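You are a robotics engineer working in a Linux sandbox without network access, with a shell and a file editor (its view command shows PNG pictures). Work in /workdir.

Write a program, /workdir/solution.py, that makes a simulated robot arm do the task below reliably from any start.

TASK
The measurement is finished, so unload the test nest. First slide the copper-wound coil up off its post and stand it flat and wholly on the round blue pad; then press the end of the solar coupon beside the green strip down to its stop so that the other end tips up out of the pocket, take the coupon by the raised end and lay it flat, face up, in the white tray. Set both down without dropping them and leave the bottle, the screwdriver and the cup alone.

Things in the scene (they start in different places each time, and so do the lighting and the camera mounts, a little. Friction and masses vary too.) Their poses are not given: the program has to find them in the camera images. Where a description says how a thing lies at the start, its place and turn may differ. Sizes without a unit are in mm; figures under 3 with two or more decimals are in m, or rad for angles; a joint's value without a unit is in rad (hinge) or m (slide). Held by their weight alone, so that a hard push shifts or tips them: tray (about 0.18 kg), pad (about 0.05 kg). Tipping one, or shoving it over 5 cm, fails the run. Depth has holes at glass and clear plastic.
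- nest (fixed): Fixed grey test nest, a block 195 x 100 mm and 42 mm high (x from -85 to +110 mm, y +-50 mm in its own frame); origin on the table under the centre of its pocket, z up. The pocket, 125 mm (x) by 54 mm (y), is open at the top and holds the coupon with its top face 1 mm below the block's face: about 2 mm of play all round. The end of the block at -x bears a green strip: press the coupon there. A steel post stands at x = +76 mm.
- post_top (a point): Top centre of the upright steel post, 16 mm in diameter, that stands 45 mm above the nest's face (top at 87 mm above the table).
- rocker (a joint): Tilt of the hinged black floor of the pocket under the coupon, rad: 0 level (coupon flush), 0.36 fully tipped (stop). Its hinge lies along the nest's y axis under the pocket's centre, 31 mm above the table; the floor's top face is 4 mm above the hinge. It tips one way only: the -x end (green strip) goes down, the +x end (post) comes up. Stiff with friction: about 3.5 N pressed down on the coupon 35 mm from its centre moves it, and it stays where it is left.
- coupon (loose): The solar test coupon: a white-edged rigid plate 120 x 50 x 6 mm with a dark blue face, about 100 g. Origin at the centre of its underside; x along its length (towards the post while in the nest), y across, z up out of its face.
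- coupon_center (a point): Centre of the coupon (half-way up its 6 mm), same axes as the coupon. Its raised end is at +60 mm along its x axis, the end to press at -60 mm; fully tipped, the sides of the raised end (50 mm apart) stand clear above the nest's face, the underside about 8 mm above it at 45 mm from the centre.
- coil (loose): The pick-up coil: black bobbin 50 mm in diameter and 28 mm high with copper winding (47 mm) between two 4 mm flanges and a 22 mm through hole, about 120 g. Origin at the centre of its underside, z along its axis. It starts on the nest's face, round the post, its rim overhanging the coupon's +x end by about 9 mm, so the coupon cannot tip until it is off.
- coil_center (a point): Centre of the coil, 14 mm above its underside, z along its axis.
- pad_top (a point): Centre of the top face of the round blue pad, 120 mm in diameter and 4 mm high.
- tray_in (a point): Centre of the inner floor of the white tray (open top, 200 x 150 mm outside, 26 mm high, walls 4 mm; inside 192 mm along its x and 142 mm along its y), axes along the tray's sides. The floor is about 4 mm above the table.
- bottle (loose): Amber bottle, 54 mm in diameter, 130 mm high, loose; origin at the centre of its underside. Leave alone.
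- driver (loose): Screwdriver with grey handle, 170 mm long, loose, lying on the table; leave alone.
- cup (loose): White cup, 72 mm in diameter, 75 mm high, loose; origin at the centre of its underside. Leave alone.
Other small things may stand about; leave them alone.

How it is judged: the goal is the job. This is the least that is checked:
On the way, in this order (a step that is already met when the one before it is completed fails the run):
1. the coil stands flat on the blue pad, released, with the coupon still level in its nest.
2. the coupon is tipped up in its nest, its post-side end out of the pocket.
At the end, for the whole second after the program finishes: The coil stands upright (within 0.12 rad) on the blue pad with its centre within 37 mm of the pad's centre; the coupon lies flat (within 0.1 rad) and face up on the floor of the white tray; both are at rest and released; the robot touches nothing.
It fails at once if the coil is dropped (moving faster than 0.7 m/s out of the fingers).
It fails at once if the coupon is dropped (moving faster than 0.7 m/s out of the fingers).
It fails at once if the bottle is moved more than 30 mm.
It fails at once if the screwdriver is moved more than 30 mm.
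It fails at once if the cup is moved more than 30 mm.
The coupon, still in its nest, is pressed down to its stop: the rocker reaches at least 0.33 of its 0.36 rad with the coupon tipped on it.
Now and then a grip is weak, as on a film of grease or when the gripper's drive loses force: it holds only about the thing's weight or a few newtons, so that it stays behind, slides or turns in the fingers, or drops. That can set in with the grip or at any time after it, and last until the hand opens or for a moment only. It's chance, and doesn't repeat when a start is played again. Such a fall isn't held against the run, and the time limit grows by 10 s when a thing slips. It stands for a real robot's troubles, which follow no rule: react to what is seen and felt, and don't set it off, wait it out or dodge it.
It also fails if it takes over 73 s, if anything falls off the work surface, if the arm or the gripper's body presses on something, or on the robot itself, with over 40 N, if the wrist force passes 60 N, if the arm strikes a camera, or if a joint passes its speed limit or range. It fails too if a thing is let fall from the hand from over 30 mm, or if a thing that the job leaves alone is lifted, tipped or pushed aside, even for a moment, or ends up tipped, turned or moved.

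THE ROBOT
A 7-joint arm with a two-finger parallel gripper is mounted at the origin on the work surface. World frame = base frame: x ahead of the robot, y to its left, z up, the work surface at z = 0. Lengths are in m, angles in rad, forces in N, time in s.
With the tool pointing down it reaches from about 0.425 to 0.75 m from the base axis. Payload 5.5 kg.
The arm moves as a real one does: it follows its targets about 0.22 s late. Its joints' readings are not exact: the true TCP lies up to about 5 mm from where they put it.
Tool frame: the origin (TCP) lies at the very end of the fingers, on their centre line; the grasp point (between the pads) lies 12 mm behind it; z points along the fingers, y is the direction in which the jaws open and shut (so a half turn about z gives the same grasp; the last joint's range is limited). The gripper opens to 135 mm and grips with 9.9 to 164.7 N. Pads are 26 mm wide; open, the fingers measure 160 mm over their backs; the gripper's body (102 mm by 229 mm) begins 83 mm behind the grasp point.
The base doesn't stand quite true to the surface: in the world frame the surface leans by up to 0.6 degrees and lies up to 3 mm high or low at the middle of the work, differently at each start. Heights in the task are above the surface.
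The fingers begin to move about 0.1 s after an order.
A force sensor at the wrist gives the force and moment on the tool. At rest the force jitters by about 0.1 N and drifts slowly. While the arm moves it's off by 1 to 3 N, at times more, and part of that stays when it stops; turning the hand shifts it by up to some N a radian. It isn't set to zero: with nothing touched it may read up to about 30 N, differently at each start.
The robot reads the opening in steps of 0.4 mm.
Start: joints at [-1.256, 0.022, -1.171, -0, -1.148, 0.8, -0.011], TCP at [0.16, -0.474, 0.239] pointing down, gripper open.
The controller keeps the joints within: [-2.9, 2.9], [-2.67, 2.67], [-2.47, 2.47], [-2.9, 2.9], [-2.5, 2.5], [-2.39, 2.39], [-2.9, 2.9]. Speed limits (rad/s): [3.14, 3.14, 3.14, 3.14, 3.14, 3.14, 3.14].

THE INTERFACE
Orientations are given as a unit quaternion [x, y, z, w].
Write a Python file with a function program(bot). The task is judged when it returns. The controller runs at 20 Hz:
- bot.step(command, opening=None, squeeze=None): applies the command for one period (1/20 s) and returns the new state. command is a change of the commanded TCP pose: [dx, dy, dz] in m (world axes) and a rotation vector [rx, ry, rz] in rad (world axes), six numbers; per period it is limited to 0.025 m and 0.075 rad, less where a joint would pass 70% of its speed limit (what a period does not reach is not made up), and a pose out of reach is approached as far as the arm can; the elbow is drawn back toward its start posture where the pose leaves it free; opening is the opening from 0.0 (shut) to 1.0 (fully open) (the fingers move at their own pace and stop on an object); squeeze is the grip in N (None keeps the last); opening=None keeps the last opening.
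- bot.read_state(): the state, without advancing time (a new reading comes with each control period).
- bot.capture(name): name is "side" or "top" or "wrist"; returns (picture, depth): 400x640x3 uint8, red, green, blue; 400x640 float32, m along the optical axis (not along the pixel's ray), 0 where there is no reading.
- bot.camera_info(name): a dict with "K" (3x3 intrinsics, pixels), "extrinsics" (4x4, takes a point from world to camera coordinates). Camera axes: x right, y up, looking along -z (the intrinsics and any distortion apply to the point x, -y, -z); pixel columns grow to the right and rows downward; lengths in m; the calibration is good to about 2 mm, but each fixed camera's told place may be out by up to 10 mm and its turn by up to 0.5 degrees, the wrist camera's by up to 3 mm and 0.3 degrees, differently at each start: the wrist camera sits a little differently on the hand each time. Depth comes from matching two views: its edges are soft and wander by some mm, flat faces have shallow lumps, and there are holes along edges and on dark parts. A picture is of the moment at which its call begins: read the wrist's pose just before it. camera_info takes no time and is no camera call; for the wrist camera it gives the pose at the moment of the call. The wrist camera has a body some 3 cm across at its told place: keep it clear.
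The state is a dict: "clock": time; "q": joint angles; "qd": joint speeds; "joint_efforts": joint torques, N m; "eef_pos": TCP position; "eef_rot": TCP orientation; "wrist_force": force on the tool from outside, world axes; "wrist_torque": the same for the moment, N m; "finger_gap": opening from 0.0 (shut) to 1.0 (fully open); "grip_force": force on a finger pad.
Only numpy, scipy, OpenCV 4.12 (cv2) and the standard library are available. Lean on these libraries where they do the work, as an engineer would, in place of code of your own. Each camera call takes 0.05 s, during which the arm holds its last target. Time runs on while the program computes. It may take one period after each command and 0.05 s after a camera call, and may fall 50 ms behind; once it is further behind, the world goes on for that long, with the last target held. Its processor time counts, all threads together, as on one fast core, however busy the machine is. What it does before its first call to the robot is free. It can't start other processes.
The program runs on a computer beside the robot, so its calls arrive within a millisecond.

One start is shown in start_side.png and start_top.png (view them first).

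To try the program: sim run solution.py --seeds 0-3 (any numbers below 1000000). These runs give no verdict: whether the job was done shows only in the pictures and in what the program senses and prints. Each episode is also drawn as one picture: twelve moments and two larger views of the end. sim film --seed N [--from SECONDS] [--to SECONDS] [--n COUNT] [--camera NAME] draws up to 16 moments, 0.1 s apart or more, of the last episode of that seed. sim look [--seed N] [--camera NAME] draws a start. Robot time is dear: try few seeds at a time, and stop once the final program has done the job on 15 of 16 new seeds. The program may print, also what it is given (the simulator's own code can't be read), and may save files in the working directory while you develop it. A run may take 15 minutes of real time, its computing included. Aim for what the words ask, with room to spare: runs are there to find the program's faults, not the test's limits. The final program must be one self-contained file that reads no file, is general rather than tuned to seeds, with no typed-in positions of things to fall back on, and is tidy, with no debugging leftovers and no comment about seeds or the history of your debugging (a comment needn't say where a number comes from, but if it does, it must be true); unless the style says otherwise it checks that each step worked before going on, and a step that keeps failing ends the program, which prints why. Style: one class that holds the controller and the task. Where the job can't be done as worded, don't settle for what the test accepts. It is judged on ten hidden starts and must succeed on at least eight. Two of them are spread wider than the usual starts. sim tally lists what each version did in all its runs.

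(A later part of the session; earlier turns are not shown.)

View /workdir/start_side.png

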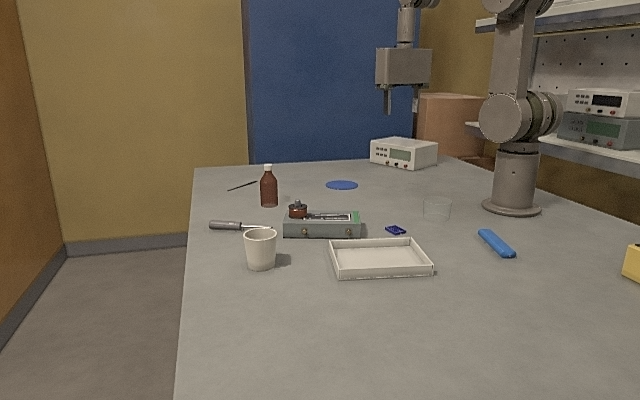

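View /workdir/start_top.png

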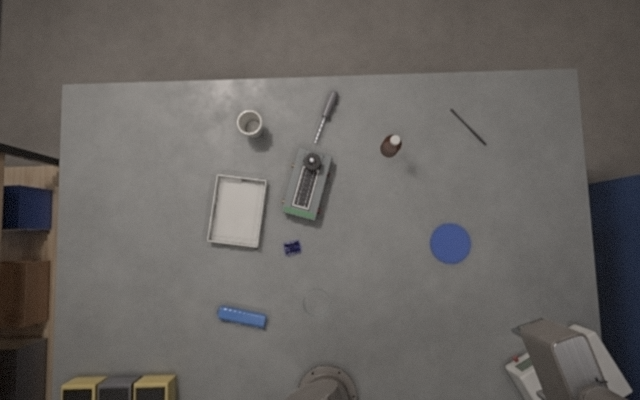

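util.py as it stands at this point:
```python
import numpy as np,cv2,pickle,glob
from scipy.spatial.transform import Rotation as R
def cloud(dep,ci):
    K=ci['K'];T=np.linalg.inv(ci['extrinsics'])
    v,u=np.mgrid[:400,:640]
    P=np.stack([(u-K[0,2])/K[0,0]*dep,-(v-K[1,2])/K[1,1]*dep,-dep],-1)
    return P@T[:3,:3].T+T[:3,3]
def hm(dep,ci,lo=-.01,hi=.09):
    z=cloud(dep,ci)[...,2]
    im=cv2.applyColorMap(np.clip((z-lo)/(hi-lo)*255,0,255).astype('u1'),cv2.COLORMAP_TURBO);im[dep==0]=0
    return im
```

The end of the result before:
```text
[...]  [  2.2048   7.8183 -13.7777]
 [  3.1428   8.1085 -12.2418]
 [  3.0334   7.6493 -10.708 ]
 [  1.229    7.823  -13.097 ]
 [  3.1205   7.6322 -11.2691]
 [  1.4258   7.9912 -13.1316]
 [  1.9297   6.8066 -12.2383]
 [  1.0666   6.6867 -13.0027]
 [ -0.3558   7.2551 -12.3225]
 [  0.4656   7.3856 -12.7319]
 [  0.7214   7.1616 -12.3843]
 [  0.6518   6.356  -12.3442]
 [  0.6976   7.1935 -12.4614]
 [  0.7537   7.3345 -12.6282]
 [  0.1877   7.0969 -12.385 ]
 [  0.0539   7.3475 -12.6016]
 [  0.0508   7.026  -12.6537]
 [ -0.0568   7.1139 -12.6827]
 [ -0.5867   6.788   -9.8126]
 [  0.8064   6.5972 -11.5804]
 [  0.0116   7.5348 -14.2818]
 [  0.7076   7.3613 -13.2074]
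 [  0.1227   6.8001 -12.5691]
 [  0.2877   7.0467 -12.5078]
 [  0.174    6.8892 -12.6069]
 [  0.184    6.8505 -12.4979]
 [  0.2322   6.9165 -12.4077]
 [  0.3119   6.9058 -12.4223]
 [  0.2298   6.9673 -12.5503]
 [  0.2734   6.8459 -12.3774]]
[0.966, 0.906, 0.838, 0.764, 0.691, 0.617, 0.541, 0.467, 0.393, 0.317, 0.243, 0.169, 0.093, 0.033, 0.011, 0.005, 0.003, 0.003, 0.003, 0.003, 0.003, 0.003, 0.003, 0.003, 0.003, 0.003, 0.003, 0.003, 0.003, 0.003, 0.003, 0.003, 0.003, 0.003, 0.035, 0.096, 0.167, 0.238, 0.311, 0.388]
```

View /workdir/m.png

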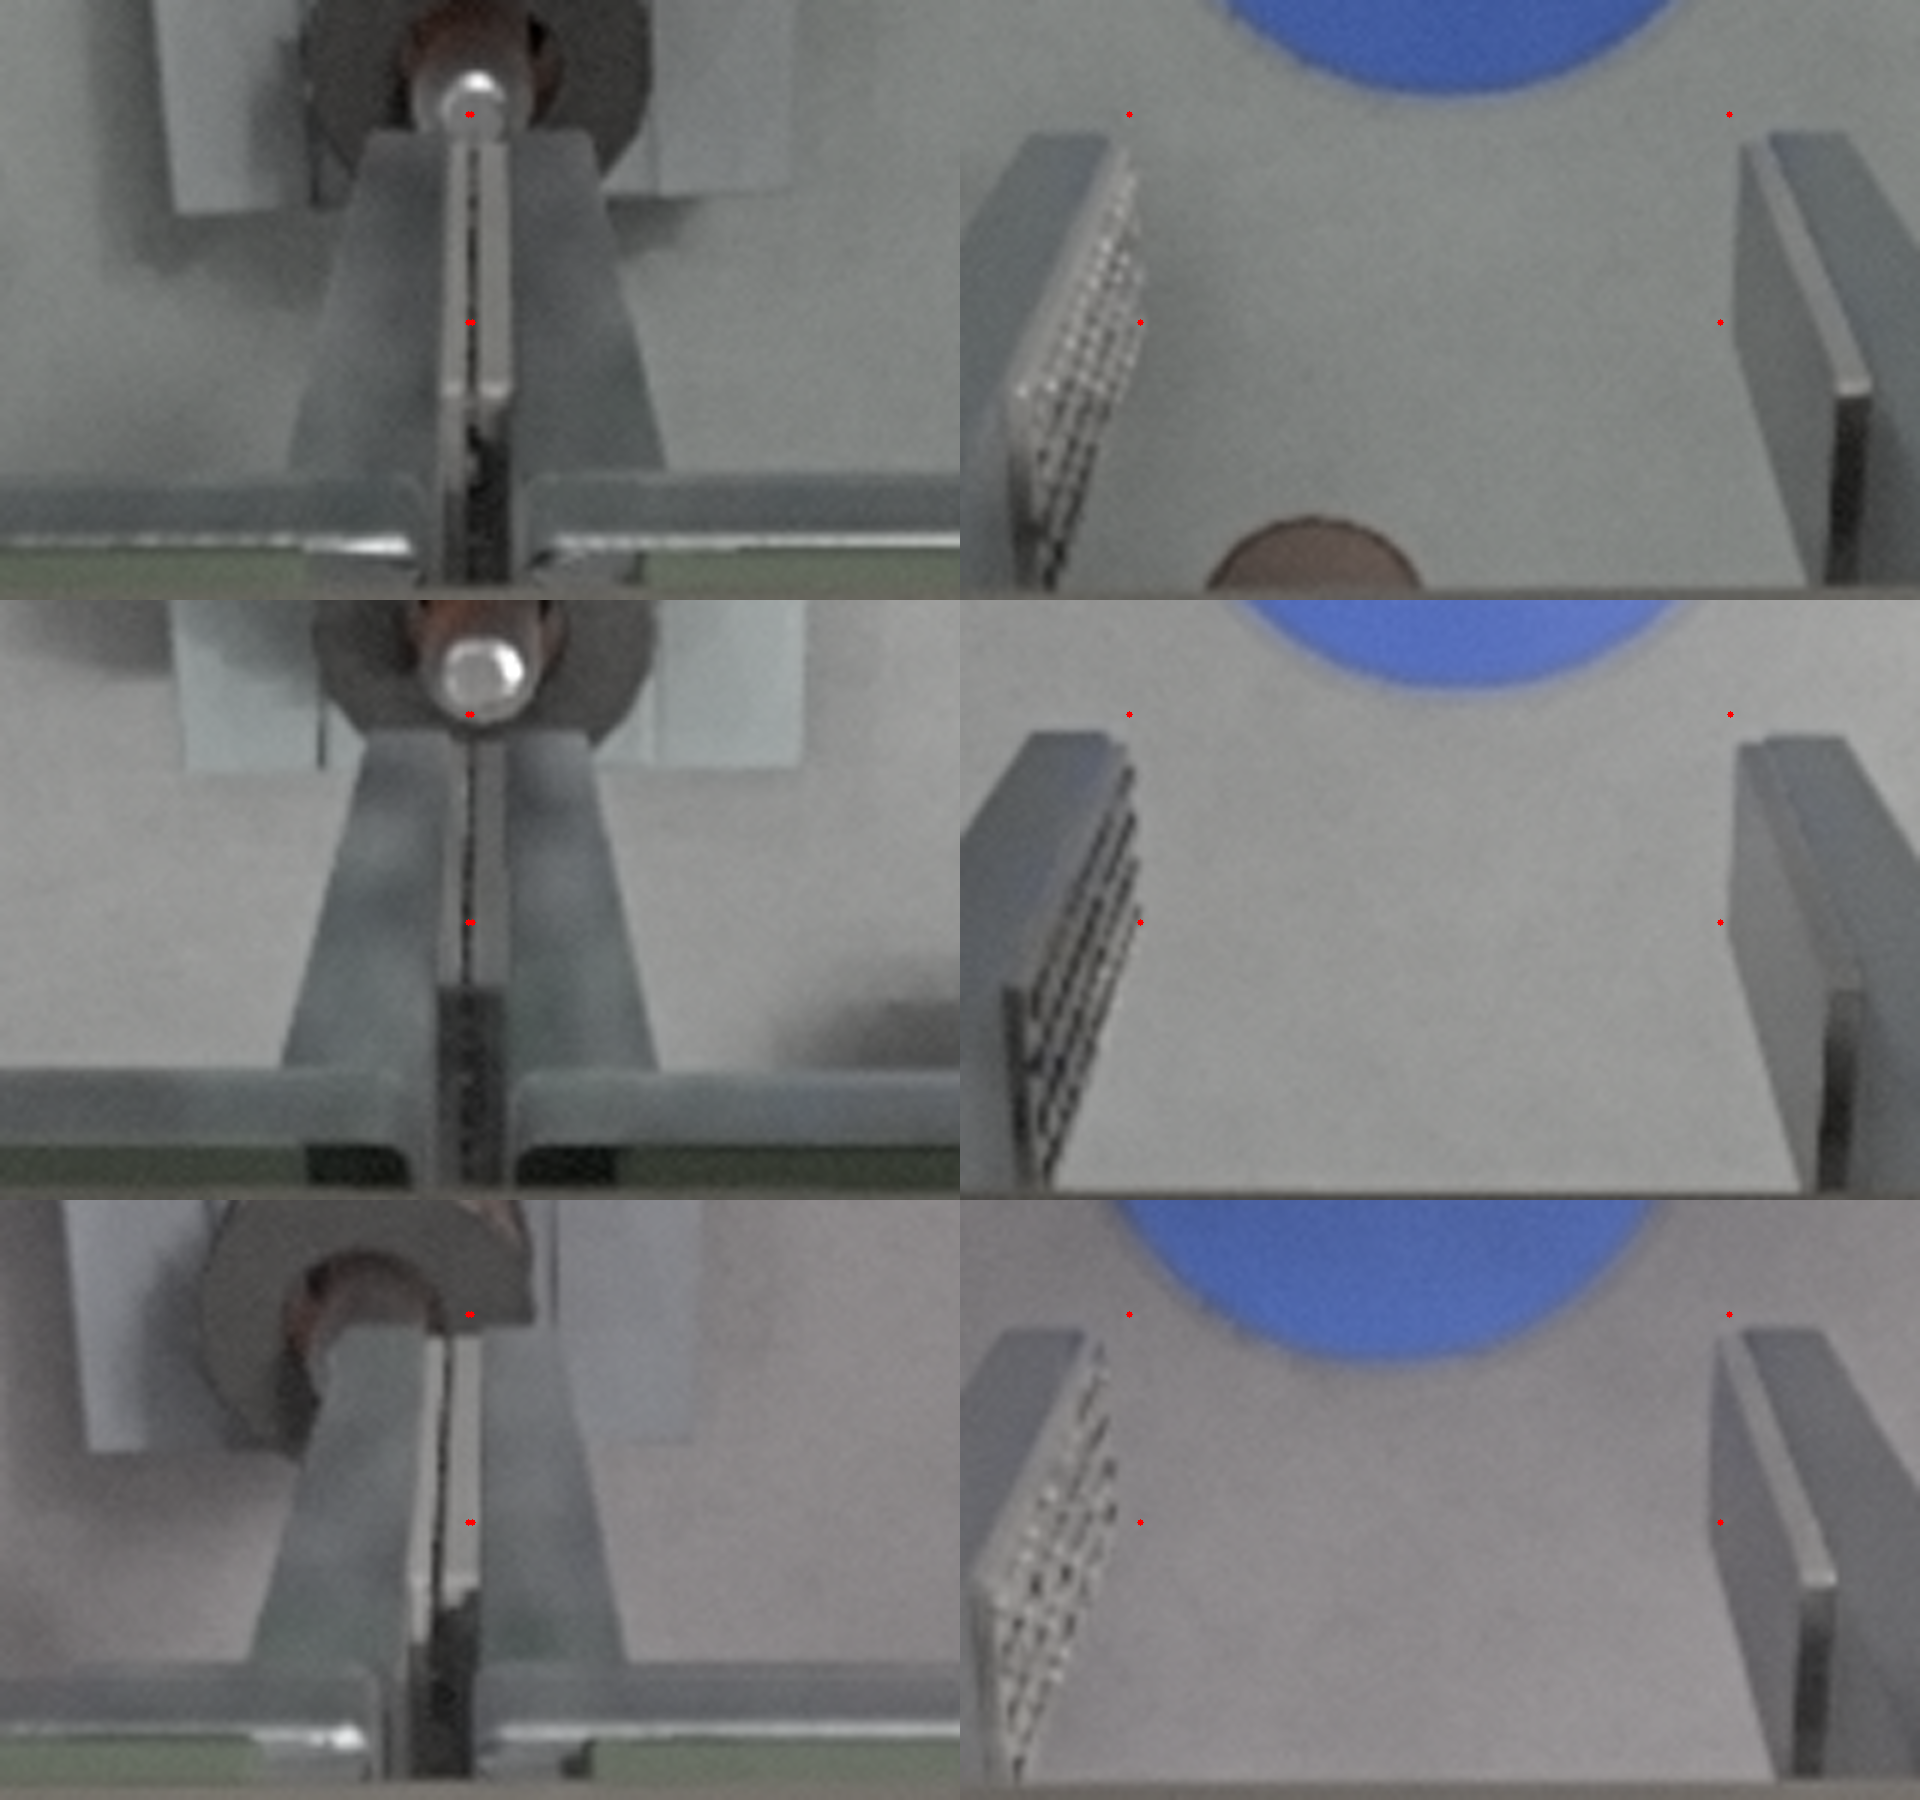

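```bash
cd /workdir; cat > an.py <<'E'
from util import *
np.set_printoptions(precision=4,suppress=True,linewidth=200)
D=[pickle.load(open(f,'rb')) for f in sorted(glob.glob('data/views*'))]
S=[s for d in D for _,s in d['log']][::2]
q=np.array([s['q'] for s in S]);p=np.array([s['eef_pos'] for s in S]);r=R.from_quat([s['eef_rot'] for s in S])
ax='zyyxyyz';sg=(1,1,-1,1,-1,1,1)
M=R.identity(len(q));A=[]
for i in range(7):
    if i==6:M=M*R.from_euler('y',np.pi/2)
    M=M*R.from_euler(ax[i],(q[:,i]*sg[i]+(-np.pi/2 if i==2 else 0))[:,None]);A.append(M.as_matrix())
print((M.inv()*r)[0].as_matrix())
B=np.concatenate(A,2).reshape(-1,21);x=np.linalg.lstsq(B,p.ravel(),rcond=1e-8)[0];print(x.reshape(7,3),abs(B@x-p.ravel()).max())
out=[]
for d in D:
  row=[]
  for v in [(*d['wrist'],d['s'])]+d['views']:
    s=v[3];Rm=R.from_quat(s['eef_rot']).as_matrix()
    P=(cloud(v[1],v[2])-s['eef_pos'])@Rm; ok=v[1]>0
    g=s['finger_gap']*.135/2
    m=ok&(P[...,2]>-.05)&(P[...,2]<-.008)&(abs(P[...,0])<.025)
    res=[]
    for sgn in (1,-1):
        k=m&(P[...,1]*sgn>0)
        f=k&(abs(abs(P[...,1])-g-.008)<.002)
        # silhouette
        near=ok&(P[...,2]<.02);e=[]
        for row_ in range(235,275):
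            c=np.where(near[row_]&(P[row_,:,1]*sgn>0))[0]
            e.append(c.max() if sgn>0 else c.min())
        res+=[np.median(P[f][:,0])*1e3,np.mean(e)]
    body=ok.copy();body[:320]=0;body[:,:200]=0;body[:,440:]=0
    print(np.round([g*1e3,*res,(res[1]+res[3])/2,*np.median(P[body],0)*1e3],2))
    row.append(P[m])
  Q=np.vstack(row[:3]);im=np.zeros((400,1800,3),'u1')
  for a in Q: cv2.circle(im,(int(900+a[1]*1e4),int(300-a[0]*1e4)),1,(255,255,255))
  for y in(-.0675,.0675,-.08,.08):cv2.line(im,(int(900+y*1e4),0),(int(900+y*1e4),400),(0,0,255))
  cv2.line(im,(0,170),(1800,170),(0,0,255))
  out.append(im)
cv2.imwrite('m.png',np.vstack(out))
E
python3 an.py
```

View /workdir/m.png

```text
[[ 1.  0.  0.]
 [-0.  1. -0.]
 [-0.  0.  1.]]
[[ 0.      0.0071  0.2785]
 [ 0.      0.0071  0.3138]
 [ 0.2123  0.0071  0.    ]
 [ 0.2123 -0.0052 -0.    ]
 [ 0.1367 -0.0052 -0.    ]
 [ 0.2075 -0.0052 -0.    ]
 [ 0.      0.      0.2075]] 1.3322676295501878e-15
[  67.45   11.31  465.08   11.38  173.4   319.24   33.05    2.14 -135.27]
[  67.45   11.45  465.78   11.27  172.9   319.34   33.06    2.04 -135.31]
[  67.45   11.38  465.7    11.52  172.85  319.27   33.04    2.03 -135.29]
[   0.18   11.53  343.5    11.37  295.25  319.38   33.03    2.04 -135.28]
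[  33.72   11.5   404.32   11.42  234.4   319.36   33.05    2.13 -135.28]
[  33.72   11.51  404.7    11.47  234.45  319.58   33.06    2.13 -135.32]
[  33.72   11.38  404.32   11.19  235.08  319.7    33.05    2.02 -135.34]
[  67.45   10.83  462.95   11.13  173.5   318.23   32.33    2.07 -134.58]
[  67.45   10.99  462.92   11.25  173.32  318.12   32.33    2.13 -134.61]
[  67.45   11.01  463.     11.45  172.65  317.82   32.32    2.12 -134.6 ]
[   0.18   11.18  342.22   11.22  295.02  318.62   32.32    2.03 -134.57]
[  33.72   11.16  402.6    11.27  234.35  318.48   32.33    2.02 -134.58]
[  33.72   11.23  402.42   11.25  233.95  318.19   32.31    2.02 -134.56]
[  33.72   10.91  402.8    11.01  234.8   318.8    32.32    2.12 -134.65]
[  67.45   12.13  460.18   12.48  166.55  313.36   33.63    2.03 -135.86]
[  67.45   12.26  460.85   12.44  167.2   314.02   33.64    2.03 -135.91]
[  67.45   12.44  460.08   12.37  166.45  313.26   33.62    2.03 -135.88]
[   0.18   12.35  337.78   12.16  289.92  313.85   33.63    2.13 -135.89]
[  33.72   12.77  399.7    12.39  228.5   314.1    33.63    2.04 -135.89]
[  33.72   12.57  399.38   12.31  228.7   314.04   33.63    2.14 -135.87]
[  33.72   12.53  399.52   12.28  228.95  314.24   33.62    2.14 -135.89]
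```

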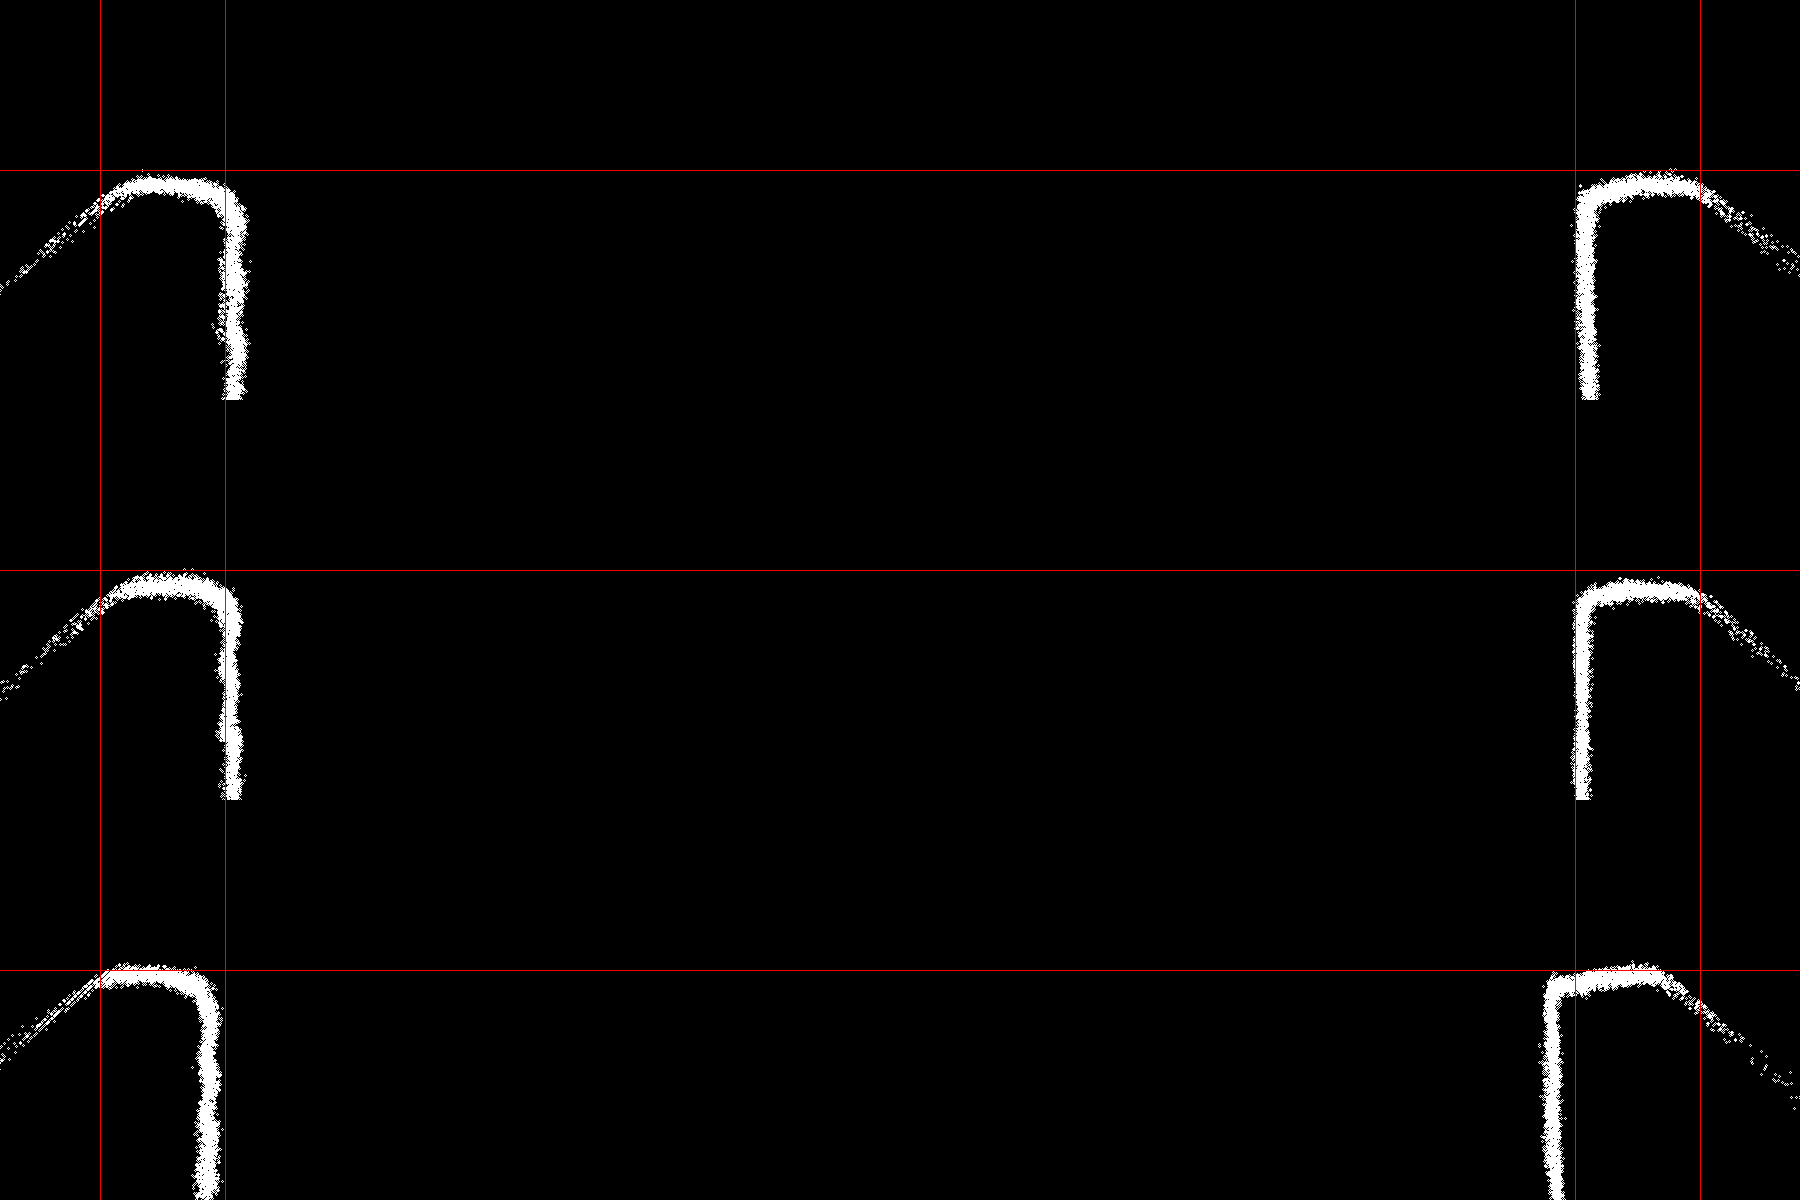

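```bash
cd /workdir; cat > an.py <<'E'
from util import *
from scipy.optimize import minimize
np.set_printoptions(precision=2,suppress=True,linewidth=200)
q0=np.array([-1.256, 0.022, -1.171, -0, -1.148, 0.8, -0.011])
Lk=np.array([[0,.0071,.2785],[0,.0071,.3138],[.2123,.0071,0],[.2123,-.0052,0],[.1367,-.0052,0],[.2075,-.0052,0],[0,0,.2075]])
def fk(q):
    ax='zyyxyyz';sg=(1,1,-1,1,-1,1,1);M=R.identity();p=0
    for i in range(7):
        if i==6:M=M*R.from_euler('y',np.pi/2)
        M=M*R.from_euler(ax[i],q[i]*sg[i]+(-np.pi/2 if i==2 else 0));p=p+M.apply(Lk[i])
    return p,M
def down(yaw,tilt=0): return R.from_euler('z',yaw)*R.from_euler('y',-tilt)*R.from_matrix(np.diag([-1.,1,-1]))
for p,y,t in [((.38,0,.025),0,.36),((.42,0,.025),0,.36),((.42,0,.025),.8,.36),((.46,0,.025),0,.36),((.35,0,.005),0,0),((.8,0,.005),0,0),((.8,0,.15),0,0),((.55,0,.02),1.57,.78),((.55,0,.02),0,.78),((.55,0,.02),0,-.78)]:
    def c(q):
        a,M=fk(q);return np.r_[a-p,(M*down(y,t).inv()).as_rotvec()]
    s=q0.copy();s[0]=0
    r=minimize(lambda q:((q-q0)[1:6]**2).sum(),s,constraints={'type':'eq','fun':c});print(p,y,t,r.x,r.success)
D=[pickle.load(open(f,'rb')) for f in sorted(glob.glob('data/views*'))]
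out=[]
for d in D:
    im,dep,ci,s=d['views'][1];P=cloud(dep,ci);z=P[...,2];m=(z>.033)&(z<.05)&(dep>0);Q=P[m];z0=np.median(Q[:,2])
    Rm=R.from_quat(s['eef_rot']).as_matrix();o=s['eef_pos'].copy();o[2]=z0-.0005
    ex=-Rm[:,0];ey=Rm[:,1];ex[2]=ey[2]=0
    u,v=np.meshgrid(np.arange(-.18,.06,.00025),np.arange(-.06,.06,.00025));W=o+u[...,None]*ex+v[...,None]*ey
    E=ci['extrinsics'];C=W@E[:3,:3].T+E[:3,3];C=(C*[1,-1,-1])@ci['K'].T;mp=(C[...,:2]/C[...,2:]).astype('f4')
    out.append(np.hstack([cv2.remap(i,mp,None,cv2.INTER_LINEAR) for i in (im[...,::-1].copy(),hm(dep,ci))]))
cv2.imwrite('m.png',np.vstack(out))
E
python3 an.py
```

View /workdir/m.png

```text
(0.38, 0, 0.025) 0 0.36 [-0.03 -0.86 -2.3   0.01 -1.32  0.03 -0.03] True
(0.42, 0, 0.025) 0 0.36 [-0.03 -0.71 -2.23  0.01 -1.21  0.06 -0.03] True
(0.42, 0, 0.025) 0.8 0.36 [-0.47 -0.46 -2.08  0.35 -1.18  0.24 -1.3 ] True
(0.46, 0, 0.025) 0 0.36 [-0.02 -0.57 -2.15  0.01 -1.12  0.08 -0.02] True
(0.35, 0, 0.005) 0 0 [-0.02 -0.38 -2.    0.   -1.2   0.32 -0.02] True
(0.8, 0, 0.005) 0 0 [-0.01  0.96 -0.53 -0.   -0.59  1.05 -0.01] True
(0.8, 0, 0.15) 0 0 [-0.01  0.98 -0.29 -0.   -0.44  1.44 -0.01] True
(0.55, 0, 0.02) 1.57 0.78 [-0.61  0.55 -1.28  0.63 -1.01  0.76 -2.2 ] True
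(0.55, 0, 0.02) 0 0.78 [-0.05 -0.77 -2.49  0.05 -1.   -0.36 -0.08] True
(0.55, 0, 0.02) 0 -0.78 [-0.01  1.25 -0.31 -0.01 -0.52  1.84 -0.01] True
```

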